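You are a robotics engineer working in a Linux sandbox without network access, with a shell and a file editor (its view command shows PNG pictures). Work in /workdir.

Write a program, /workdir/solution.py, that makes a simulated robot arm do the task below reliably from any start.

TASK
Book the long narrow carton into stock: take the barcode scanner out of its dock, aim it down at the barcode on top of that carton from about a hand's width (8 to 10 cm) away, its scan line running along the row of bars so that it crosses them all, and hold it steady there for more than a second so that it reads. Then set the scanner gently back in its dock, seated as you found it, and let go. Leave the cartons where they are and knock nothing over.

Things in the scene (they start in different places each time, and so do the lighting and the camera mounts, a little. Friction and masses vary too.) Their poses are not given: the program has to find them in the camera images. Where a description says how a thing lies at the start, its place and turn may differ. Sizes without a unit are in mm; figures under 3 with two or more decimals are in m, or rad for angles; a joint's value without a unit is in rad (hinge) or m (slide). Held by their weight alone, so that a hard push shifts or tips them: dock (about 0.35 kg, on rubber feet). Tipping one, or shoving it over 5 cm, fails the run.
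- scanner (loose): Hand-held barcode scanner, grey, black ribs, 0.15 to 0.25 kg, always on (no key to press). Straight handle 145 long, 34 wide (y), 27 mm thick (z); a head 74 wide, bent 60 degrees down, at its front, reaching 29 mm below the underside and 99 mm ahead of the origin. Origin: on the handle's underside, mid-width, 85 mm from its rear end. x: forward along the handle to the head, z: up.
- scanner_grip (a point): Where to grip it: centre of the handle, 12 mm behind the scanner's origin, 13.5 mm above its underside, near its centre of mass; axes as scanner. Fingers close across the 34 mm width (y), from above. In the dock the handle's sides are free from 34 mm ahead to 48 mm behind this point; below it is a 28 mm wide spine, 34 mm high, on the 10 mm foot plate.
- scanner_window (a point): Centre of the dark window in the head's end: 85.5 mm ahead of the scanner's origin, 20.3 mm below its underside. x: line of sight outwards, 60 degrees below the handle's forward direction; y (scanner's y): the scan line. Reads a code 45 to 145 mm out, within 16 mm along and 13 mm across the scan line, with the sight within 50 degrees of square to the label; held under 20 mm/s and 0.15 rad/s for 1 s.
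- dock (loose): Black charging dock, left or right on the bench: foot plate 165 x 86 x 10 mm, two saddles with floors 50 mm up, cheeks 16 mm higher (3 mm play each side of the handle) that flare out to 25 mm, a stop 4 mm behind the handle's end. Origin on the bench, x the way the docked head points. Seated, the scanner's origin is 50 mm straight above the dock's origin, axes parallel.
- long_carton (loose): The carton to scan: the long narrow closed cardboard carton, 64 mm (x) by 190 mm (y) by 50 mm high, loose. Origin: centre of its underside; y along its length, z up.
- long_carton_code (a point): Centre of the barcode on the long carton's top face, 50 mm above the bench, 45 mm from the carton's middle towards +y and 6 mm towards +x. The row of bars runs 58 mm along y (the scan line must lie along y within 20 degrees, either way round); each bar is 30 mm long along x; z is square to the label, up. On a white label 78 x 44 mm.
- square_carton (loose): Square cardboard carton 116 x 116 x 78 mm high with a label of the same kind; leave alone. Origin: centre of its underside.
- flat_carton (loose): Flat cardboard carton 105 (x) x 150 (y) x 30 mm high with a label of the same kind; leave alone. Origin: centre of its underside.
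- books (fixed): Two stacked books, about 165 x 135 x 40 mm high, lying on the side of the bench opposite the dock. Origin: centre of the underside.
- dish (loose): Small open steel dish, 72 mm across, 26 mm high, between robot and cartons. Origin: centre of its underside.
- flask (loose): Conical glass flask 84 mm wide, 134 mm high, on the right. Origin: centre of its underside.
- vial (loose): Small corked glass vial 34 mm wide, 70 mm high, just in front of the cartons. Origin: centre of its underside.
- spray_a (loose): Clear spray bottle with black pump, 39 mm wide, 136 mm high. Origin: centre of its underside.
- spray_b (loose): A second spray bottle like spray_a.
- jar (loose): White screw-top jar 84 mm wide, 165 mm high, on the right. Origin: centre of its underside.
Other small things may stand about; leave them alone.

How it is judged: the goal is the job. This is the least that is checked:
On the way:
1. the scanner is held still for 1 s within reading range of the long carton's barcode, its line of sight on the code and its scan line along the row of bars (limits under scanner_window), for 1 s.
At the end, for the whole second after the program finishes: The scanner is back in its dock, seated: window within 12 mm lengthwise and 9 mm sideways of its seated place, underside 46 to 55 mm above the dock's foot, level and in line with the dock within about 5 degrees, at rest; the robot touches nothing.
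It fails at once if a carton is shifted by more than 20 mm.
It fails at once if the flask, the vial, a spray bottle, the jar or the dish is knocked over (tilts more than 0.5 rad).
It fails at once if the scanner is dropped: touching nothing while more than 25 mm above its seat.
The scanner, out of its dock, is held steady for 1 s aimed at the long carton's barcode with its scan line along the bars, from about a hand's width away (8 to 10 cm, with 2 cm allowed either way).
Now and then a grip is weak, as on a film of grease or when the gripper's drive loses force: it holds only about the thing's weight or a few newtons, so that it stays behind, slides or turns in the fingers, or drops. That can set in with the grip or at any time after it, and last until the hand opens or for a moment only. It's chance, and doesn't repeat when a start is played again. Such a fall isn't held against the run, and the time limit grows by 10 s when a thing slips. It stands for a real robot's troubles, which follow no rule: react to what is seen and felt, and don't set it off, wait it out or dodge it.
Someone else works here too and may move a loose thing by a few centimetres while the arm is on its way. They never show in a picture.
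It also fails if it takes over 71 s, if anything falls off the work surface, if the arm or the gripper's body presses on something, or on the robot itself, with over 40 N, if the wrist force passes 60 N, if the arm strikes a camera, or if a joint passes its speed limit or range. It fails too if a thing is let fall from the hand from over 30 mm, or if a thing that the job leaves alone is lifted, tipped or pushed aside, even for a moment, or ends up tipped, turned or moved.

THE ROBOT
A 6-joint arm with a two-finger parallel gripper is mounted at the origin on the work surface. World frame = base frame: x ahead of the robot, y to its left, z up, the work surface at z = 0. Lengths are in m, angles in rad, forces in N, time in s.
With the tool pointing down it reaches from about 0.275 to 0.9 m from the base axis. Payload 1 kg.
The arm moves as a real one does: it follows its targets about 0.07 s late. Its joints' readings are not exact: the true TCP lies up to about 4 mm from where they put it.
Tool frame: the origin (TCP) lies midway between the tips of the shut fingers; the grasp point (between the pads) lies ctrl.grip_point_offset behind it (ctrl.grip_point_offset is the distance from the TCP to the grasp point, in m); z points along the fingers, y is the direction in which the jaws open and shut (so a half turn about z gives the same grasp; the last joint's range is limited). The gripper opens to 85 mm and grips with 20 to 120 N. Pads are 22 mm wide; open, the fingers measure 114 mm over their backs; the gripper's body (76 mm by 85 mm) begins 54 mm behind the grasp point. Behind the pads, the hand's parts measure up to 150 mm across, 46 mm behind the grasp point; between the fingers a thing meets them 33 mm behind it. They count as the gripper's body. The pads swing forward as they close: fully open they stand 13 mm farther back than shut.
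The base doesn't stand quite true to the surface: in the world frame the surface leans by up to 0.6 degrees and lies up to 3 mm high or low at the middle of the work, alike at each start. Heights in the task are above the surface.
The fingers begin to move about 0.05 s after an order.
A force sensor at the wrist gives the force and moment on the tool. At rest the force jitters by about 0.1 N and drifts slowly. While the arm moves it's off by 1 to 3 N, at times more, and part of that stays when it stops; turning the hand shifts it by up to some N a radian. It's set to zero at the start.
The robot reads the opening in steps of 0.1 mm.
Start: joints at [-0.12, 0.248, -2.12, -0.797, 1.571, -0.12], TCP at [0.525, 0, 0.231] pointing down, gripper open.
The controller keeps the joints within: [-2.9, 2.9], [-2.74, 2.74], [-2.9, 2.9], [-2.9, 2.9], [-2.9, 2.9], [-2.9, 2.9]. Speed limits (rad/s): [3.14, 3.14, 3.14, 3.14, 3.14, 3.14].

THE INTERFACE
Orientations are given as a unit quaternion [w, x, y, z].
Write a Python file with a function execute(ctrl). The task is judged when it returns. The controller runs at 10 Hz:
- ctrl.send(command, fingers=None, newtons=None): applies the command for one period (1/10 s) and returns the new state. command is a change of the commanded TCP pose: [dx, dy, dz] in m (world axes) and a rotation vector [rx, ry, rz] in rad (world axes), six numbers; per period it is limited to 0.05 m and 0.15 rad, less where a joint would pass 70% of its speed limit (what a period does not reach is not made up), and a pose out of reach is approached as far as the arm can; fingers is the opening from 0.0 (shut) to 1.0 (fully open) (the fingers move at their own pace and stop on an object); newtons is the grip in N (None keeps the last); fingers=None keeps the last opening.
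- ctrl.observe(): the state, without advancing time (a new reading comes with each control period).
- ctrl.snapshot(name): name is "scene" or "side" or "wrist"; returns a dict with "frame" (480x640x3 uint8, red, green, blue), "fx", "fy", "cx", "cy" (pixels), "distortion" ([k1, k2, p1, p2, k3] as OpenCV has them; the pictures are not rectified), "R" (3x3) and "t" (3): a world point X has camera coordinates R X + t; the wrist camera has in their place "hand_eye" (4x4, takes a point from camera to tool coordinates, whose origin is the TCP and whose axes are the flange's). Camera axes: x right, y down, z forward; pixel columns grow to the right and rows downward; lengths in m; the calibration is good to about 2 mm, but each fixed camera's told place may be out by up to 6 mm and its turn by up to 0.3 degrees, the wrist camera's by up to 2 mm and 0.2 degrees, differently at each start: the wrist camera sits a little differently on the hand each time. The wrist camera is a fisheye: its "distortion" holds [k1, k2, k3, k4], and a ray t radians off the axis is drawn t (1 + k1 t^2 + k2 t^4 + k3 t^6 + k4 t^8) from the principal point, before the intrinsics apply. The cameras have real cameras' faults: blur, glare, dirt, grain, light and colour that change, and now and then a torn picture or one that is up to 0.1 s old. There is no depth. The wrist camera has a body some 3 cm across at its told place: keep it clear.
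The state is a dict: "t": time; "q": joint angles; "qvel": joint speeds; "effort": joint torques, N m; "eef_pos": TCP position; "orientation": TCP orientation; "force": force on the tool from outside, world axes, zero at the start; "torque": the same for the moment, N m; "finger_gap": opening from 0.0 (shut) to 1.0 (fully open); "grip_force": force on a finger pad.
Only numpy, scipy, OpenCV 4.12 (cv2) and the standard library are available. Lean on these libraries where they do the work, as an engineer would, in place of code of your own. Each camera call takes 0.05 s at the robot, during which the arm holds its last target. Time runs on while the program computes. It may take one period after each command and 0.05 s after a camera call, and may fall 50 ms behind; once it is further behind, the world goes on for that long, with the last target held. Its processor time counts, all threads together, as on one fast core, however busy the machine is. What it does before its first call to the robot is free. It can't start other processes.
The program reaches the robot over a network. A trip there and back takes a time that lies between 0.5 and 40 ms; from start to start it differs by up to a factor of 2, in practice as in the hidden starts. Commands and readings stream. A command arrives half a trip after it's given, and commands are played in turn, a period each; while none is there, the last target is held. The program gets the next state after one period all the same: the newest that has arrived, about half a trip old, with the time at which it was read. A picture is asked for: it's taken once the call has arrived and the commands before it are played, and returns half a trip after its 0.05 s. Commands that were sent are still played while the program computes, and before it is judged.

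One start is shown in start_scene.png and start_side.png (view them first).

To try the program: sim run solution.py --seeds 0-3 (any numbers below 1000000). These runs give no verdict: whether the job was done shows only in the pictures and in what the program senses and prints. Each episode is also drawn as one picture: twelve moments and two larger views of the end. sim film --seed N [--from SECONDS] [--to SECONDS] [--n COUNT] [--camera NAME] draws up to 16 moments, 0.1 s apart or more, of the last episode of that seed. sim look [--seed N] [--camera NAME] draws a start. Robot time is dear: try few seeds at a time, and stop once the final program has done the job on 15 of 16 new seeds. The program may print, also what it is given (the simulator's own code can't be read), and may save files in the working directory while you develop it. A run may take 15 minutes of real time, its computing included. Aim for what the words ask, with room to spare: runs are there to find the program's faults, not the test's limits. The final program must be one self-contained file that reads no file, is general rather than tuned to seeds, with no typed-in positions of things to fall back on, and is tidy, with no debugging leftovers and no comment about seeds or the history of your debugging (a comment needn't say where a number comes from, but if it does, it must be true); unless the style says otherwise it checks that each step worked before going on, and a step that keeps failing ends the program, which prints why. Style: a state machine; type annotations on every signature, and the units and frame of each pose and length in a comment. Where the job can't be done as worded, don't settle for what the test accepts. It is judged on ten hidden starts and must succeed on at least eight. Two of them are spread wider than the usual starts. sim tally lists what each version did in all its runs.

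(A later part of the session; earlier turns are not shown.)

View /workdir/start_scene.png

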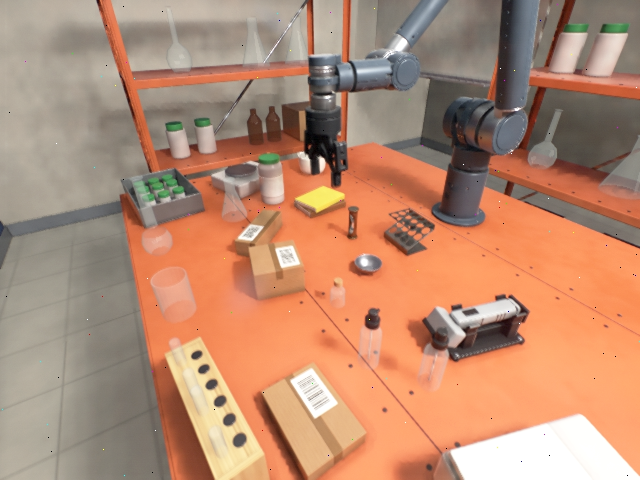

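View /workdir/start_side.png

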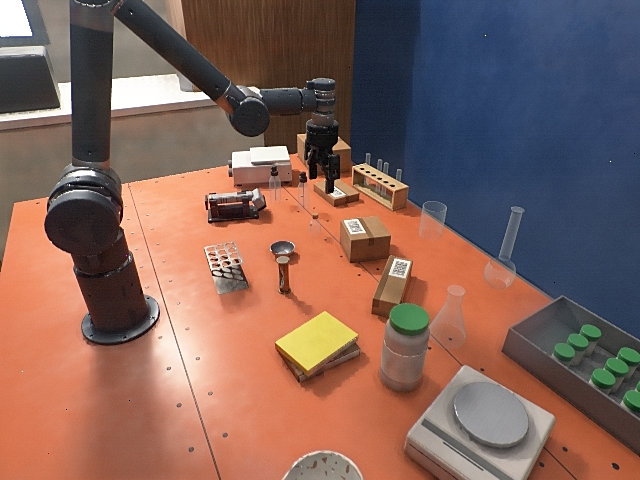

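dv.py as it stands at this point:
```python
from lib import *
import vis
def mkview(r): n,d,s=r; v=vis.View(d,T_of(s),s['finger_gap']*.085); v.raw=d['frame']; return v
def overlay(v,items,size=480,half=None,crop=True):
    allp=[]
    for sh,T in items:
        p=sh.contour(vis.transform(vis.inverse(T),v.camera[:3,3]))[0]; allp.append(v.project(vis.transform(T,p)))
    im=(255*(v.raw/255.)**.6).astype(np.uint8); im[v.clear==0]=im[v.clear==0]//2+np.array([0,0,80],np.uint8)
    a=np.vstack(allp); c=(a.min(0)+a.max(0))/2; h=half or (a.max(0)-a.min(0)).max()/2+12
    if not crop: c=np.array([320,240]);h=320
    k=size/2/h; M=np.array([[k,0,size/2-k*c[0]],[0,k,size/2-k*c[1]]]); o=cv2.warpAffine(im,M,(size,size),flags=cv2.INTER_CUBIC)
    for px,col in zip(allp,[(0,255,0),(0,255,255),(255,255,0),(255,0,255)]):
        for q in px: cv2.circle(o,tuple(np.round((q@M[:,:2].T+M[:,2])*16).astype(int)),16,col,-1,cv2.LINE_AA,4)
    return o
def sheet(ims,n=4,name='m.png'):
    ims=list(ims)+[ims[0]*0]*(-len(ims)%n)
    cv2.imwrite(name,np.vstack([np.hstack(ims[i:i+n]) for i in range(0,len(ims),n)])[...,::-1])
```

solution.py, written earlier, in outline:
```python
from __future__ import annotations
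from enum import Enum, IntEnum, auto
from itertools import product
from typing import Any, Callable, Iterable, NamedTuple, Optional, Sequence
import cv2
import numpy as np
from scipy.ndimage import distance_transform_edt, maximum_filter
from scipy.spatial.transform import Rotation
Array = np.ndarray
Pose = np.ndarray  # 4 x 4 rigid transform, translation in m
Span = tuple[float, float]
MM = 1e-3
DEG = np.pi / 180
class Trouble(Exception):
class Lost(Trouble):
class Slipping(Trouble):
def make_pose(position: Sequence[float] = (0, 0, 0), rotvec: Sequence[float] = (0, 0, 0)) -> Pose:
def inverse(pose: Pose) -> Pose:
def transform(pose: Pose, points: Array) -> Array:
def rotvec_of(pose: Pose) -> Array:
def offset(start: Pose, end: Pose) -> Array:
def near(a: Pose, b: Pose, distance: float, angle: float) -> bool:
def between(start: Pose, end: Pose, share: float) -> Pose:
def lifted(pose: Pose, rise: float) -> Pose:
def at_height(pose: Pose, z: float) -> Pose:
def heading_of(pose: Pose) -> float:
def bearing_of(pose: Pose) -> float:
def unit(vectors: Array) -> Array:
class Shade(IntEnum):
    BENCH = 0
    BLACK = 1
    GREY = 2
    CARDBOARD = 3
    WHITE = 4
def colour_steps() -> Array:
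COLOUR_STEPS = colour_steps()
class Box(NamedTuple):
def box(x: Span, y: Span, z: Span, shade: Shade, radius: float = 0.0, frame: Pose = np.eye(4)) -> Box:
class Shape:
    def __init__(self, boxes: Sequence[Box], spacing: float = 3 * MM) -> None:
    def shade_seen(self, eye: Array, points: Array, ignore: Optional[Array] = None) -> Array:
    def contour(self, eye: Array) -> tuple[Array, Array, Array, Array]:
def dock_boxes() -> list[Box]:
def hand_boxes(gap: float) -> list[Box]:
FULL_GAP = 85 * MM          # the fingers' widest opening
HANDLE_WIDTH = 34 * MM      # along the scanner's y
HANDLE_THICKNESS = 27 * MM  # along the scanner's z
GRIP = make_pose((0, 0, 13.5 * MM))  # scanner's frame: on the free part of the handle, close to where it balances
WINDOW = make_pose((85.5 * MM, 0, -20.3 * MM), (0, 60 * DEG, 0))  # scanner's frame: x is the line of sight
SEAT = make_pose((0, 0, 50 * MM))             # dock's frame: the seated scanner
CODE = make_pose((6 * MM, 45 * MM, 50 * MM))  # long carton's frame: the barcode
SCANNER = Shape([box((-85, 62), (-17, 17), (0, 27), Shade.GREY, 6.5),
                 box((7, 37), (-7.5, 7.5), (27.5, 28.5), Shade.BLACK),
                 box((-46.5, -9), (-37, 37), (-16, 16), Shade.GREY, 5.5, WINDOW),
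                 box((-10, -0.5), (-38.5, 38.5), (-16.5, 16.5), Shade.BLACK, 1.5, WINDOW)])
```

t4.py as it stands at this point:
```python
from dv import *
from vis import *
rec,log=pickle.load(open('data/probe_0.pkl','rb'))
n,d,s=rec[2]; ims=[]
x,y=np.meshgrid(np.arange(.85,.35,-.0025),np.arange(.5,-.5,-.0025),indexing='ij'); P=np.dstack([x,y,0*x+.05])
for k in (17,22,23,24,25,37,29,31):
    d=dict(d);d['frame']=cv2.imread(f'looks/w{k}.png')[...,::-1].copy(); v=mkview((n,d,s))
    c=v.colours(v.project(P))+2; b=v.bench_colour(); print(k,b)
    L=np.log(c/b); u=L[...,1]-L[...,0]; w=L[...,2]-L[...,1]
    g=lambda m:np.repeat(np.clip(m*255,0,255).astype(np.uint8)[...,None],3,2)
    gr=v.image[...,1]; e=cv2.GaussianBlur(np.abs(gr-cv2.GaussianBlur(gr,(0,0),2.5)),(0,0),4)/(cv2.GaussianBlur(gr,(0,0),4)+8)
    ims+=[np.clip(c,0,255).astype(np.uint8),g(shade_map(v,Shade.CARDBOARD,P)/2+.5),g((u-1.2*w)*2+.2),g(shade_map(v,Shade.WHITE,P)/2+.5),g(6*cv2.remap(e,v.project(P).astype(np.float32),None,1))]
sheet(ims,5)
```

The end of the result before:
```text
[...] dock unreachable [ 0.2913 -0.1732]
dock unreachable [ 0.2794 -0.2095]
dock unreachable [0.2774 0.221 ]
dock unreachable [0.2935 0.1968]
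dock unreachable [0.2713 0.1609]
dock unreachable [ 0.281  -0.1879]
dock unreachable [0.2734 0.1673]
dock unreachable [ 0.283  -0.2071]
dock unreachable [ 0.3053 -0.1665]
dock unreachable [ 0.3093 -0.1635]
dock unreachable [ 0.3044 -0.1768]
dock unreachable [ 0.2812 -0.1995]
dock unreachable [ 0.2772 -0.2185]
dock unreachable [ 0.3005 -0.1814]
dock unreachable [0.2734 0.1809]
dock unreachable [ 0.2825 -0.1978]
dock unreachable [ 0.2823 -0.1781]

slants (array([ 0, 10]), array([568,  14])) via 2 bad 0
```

```bash
cd /workdir; sim run solution.py --seeds 2000-2007 | grep -v printed
```

```text
seed 2000: ran (31.15 s, 2.81 s of it while the program computed)
  peaks (forces smoothed over 0.04 s; joint_speed as a share of its limit): {'wrist_N': 3.38, 'joint_speed': 0.28}
     18.5 s  Held on the barcode from 90 mm, 1.0 mm off its centre.
     29.8 s  Done; the scanner lies -1.1 mm along, 0.4 mm across and 0.4 degrees from its seat.
seed 2001: ran (29.25 s, 1.32 s of it while the program computed)
  peaks (forces smoothed over 0.04 s; joint_speed as a share of its limit): {'wrist_N': 3.61, 'joint_speed': 0.27}
     16.8 s  Held on the barcode from 89 mm, 0.6 mm off its centre.
     27.9 s  Done; the scanner lies 1.1 mm along, 0.8 mm across and 0.4 degrees from its seat.
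seed 2002: ran (28.97 s, 1.33 s of it while the program computed)
  peaks (forces smoothed over 0.04 s; joint_speed as a share of its limit): {'wrist_N': 3.66, 'joint_speed': 0.36}
     16.5 s  Held on the barcode from 90 mm, 0.4 mm off its centre.
     27.6 s  Done; the scanner lies 0.6 mm along, 0.7 mm across and 0.5 degrees from its seat.
seed 2003: ran (34.76 s, 1.38 s of it while the program computed)
  peaks (forces smoothed over 0.04 s; joint_speed as a share of its limit): {'wrist_N': 3.2, 'joint_speed': 0.37}
     11.0 s  LIFT failed: the scanner shifted in the fingers.
     22.7 s  Held on the barcode from 89 mm, 0.5 mm off its centre.
     33.4 s  Done; the scanner lies 0.7 mm along, 1.1 mm across and 0.3 degrees from its seat.
seed 2004: ran (33.95 s, 4.0 s of it while the program computed)
  peaks (forces smoothed over 0.04 s; joint_speed as a share of its limit): {'wrist_N': 3.02, 'joint_speed': 0.26}
      2.4 s  SURVEY failed: the long carton was not found.
     20.9 s  Held on the barcode from 89 mm, 0.6 mm off its centre.
     32.6 s  Done; the scanner lies -0.7 mm along, 0.7 mm across and 0.5 degrees from its seat.
seed 2005: ran (28.67 s, 1.12 s of it while the program computed)
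  peaks (forces smoothed over 0.04 s; joint_speed as a share of its limit): {'wrist_N': 3.33, 'joint_speed': 0.26}
     16.4 s  Held on the barcode from 90 mm, 0.9 mm off its centre.
     27.3 s  Done; the scanner lies 0.5 mm along, -2.6 mm across and 0.5 degrees from its seat.
seed 2006: ran (38.23 s, 1.93 s of it while the program computed)
  peaks (forces smoothed over 0.04 s; joint_speed as a share of its limit): {'wrist_N': 4.22, 'joint_speed': 0.28}
     11.3 s  LIFT failed: the scanner shifted in the fingers.
     25.4 s  Held on the barcode from 91 mm, 0.7 mm off its centre.
     36.9 s  Done; the scanner lies -0.9 mm along, 0.4 mm across and 0.1 degrees from its seat.
seed 2007: ran (30.13 s, 1.78 s of it while the program computed)
  peaks (forces smoothed over 0.04 s; joint_speed as a share of its limit): {'wrist_N': 3.69, 'joint_speed': 0.28}
     17.1 s  Held on the barcode from 89 mm, 0.9 mm off its centre.
     28.8 s  Done; the scanner lies 2.0 mm along, -1.9 mm across and 0.6 degrees from its seat.
seed 2000 drawn, picture: /workdir/pics/film_39_2000.png
seed 2001 drawn, picture: /workdir/pics/film_39_2001.png
seed 2002 drawn, picture: /workdir/pics/film_39_2002.png
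seed 2003 drawn, picture: /workdir/pics/film_39_2003.png
seed 2004 drawn, picture: /workdir/pics/film_39_2004.png
seed 2005 drawn, picture: /workdir/pics/film_39_2005.png
seed 2006 drawn, picture: /workdir/pics/film_39_2006.png
seed 2007 drawn, picture: /workdir/pics/film_39_2007.png
8 run
```

```bash
cd /workdir; for a in "2000 17.5" "2001 15.8" "2002 15.5" "2003 21.7" "2004 19.9" "2005 15.4" "2006 24.4" "2007 16.1"; do set -- $a; sim film --seed $1 --from $2 --to $2 --n 1 --camera scene; done; python3 -c "
import cv2,numpy as np
I=[cv2.imread(f'pics/film_39_{s}.png') for s in range(2000,2008)]
E=[cv2.resize(i[675:,:600],(480,360)) for i in I]
cv2.imwrite('m.png',np.vstack([np.hstack(E[:4]),np.hstack(E[4:])]))"; ls -t pics | head -8
```

View /workdir/m.png

View /workdir/pics/film_39_2004.png

```text
picture: /workdir/pics/part_1_2000.png
picture: /workdir/pics/part_2_2001.png
picture: /workdir/pics/part_3_2002.png
picture: /workdir/pics/part_4_2003.png
picture: /workdir/pics/part_5_2004.png
picture: /workdir/pics/part_6_2005.png
picture: /workdir/pics/part_7_2006.png
picture: /workdir/pics/part_8_2007.png
part_8_2007.png
part_7_2006.png
part_6_2005.png
part_5_2004.png
part_4_2003.png
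part_3_2002.png
part_2_2001.png
part_1_2000.png
```

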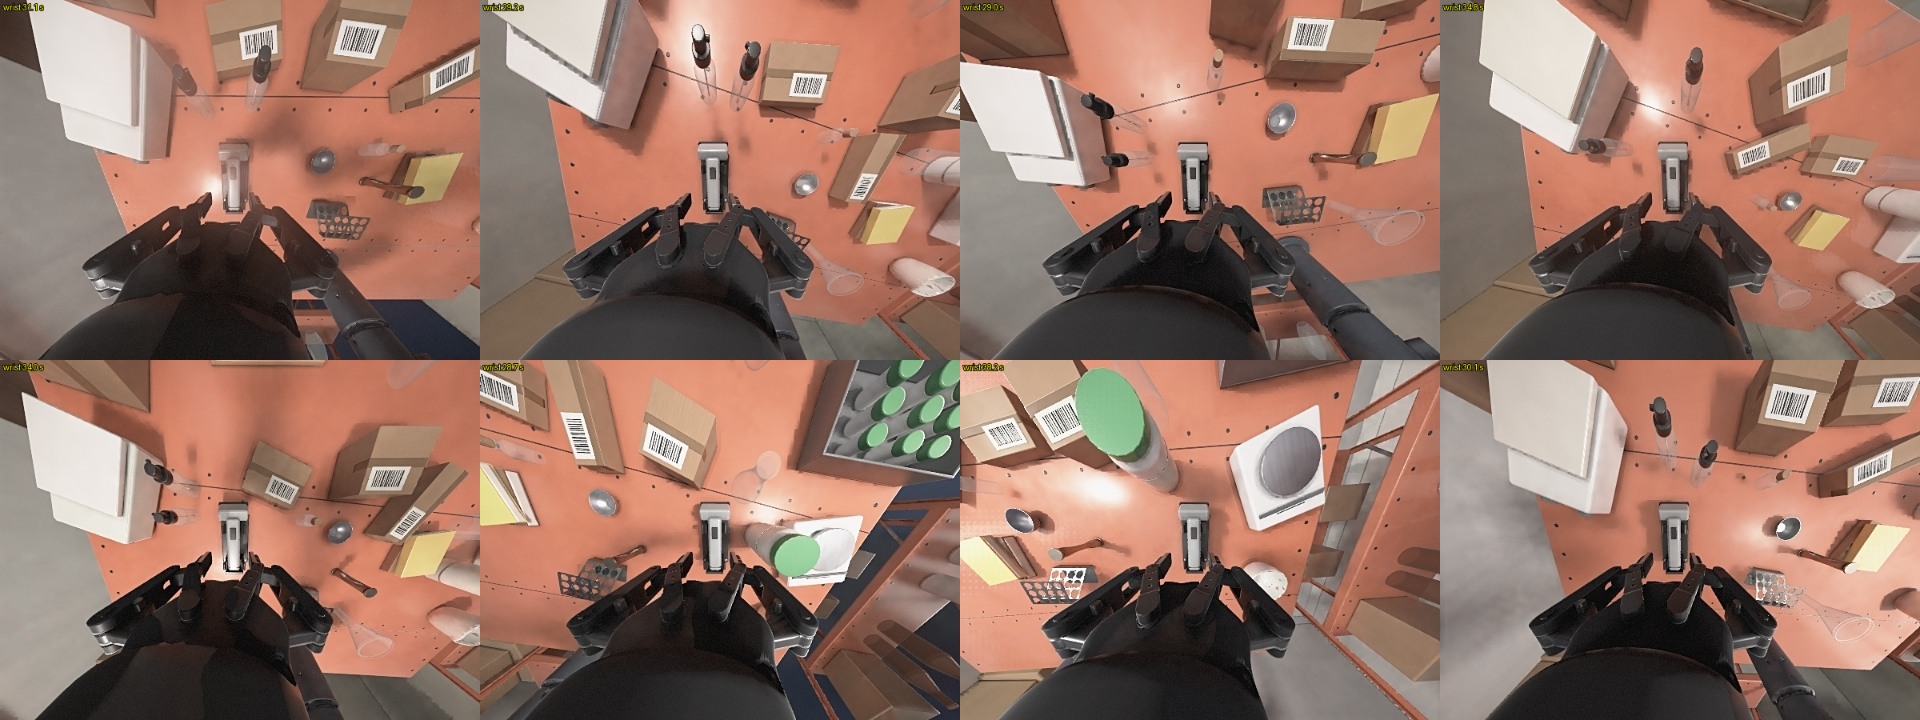

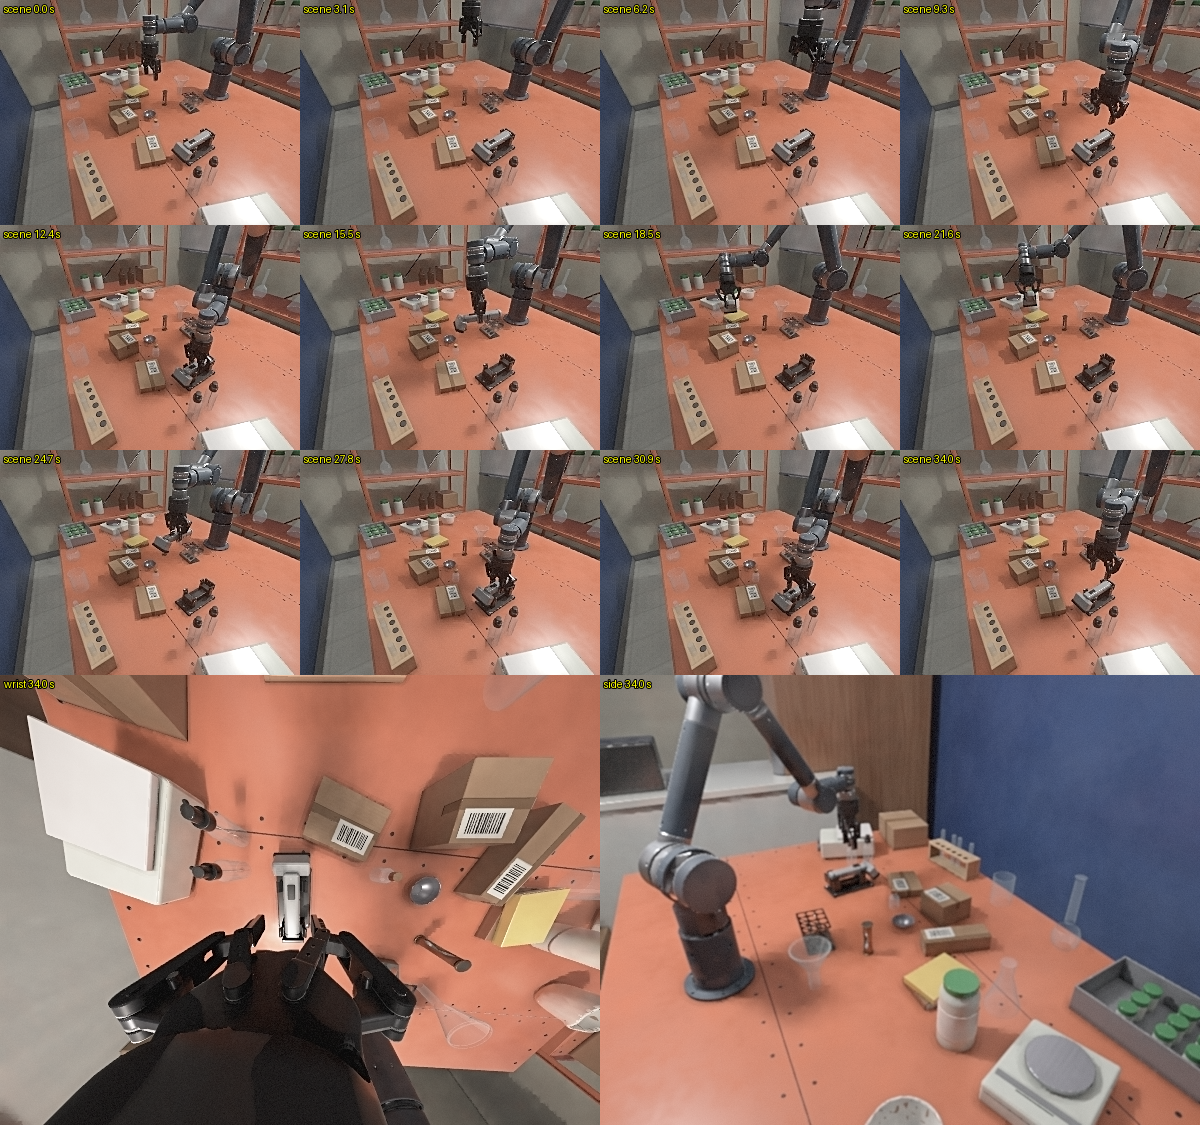

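```bash
cd /workdir; python3 -c "
import cv2,numpy as np
I=[cv2.resize(cv2.imread(f'pics/part_{k+1}_{2000+k}.png'),(480,360)) for k in range(8)]
cv2.imwrite('m2.png',np.vstack([np.hstack(I[:4]),np.hstack(I[4:])]))"
for s in 2000 2004 $(seq 49 110); do p=$(sim look --seed $s --camera wrist | sed 's/picture: //'); mv $p looks/w$s.png; done
cat > t13.py <<'E'
from dv import *
from solution import *
import solution as S
cv2.setNumThreads(1)
rec,log=pickle.load(open('data/probe_0.pkl','rb'))
n,d,s=rec[2]; ims=[]; sup=[]
for k in [2000,2004]+list(range(49,111)):
    d=dict(d);d['frame']=cv2.imread(f'looks/w{k}.png')[...,::-1].copy(); v=S.View(d,T_of(s),.085); v.raw=d['frame']
    G=sweep([v],LONG_CARTON.patches,*WORKSPACE,ALL_HEADINGS,14); F=[fit_shape([v],CARTON,g,ON_BENCH) for g in G]; f=refine([v],LONG_CARTON,G); sup.append(f.support)
    if f.support<.78 or not near(F[0].pose,f.pose,.004,.05) or k>1000:
        print(k,round(f.support,2),np.round([x.support for x in F],2)); o=overlay(v,[(CARTON,f.pose)],480,crop=False)[60:420].copy(); cv2.putText(o,str(k),(5,350),0,.8,(255,255,255),2); ims.append(o)
print(np.sort(sup).round(2)); sheet(ims,4)
E
python3 t13.py
```

View /workdir/m.png

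View /workdir/m2.png

```text
2000 0.9 [0.9  0.39 0.25 0.36 0.52 0.53 0.17 0.21 0.3  0.25 0.22 0.36 0.34 0.5 ]
2004 0.44 [0.43 0.27 0.25 0.15 0.27 0.31 0.44 0.19 0.26 0.38 0.32 0.21 0.14 0.17]
53 0.78 [0.44 0.44 0.35 0.21 0.77 0.22 0.44 0.3  0.31 0.42 0.26 0.28 0.19 0.38]
62 0.65 [0.65 0.23 0.41 0.26 0.39 0.23 0.2  0.2  0.18 0.25 0.24 0.23 0.48 0.26]
90 0.74 [0.75 0.41 0.21 0.2  0.19 0.3  0.18 0.23 0.16 0.19 0.22 0.22 0.43 0.32]
104 0.76 [0.7  0.44 0.28 0.23 0.23 0.49 0.28 0.28 0.33 0.7  0.39 0.36 0.27 0.21]
[0.44 0.65 0.74 0.76 0.78 0.79 0.82 0.83 0.84 0.84 0.84 0.85 0.85 0.86 0.86 0.86 0.87 0.87 0.87 0.88 0.88 0.88 0.88 0.89 0.89 0.89 0.9  0.9  0.9  0.9  0.9  0.9  0.9  0.9  0.9  0.9  0.9  0.91 0.91
 0.91 0.91 0.91 0.91 0.91 0.91 0.92 0.92 0.92 0.92 0.93 0.93 0.93 0.94 0.94 0.95 0.95 0.95 0.95 0.96 0.96 0.96 0.96 0.97 0.98]
```

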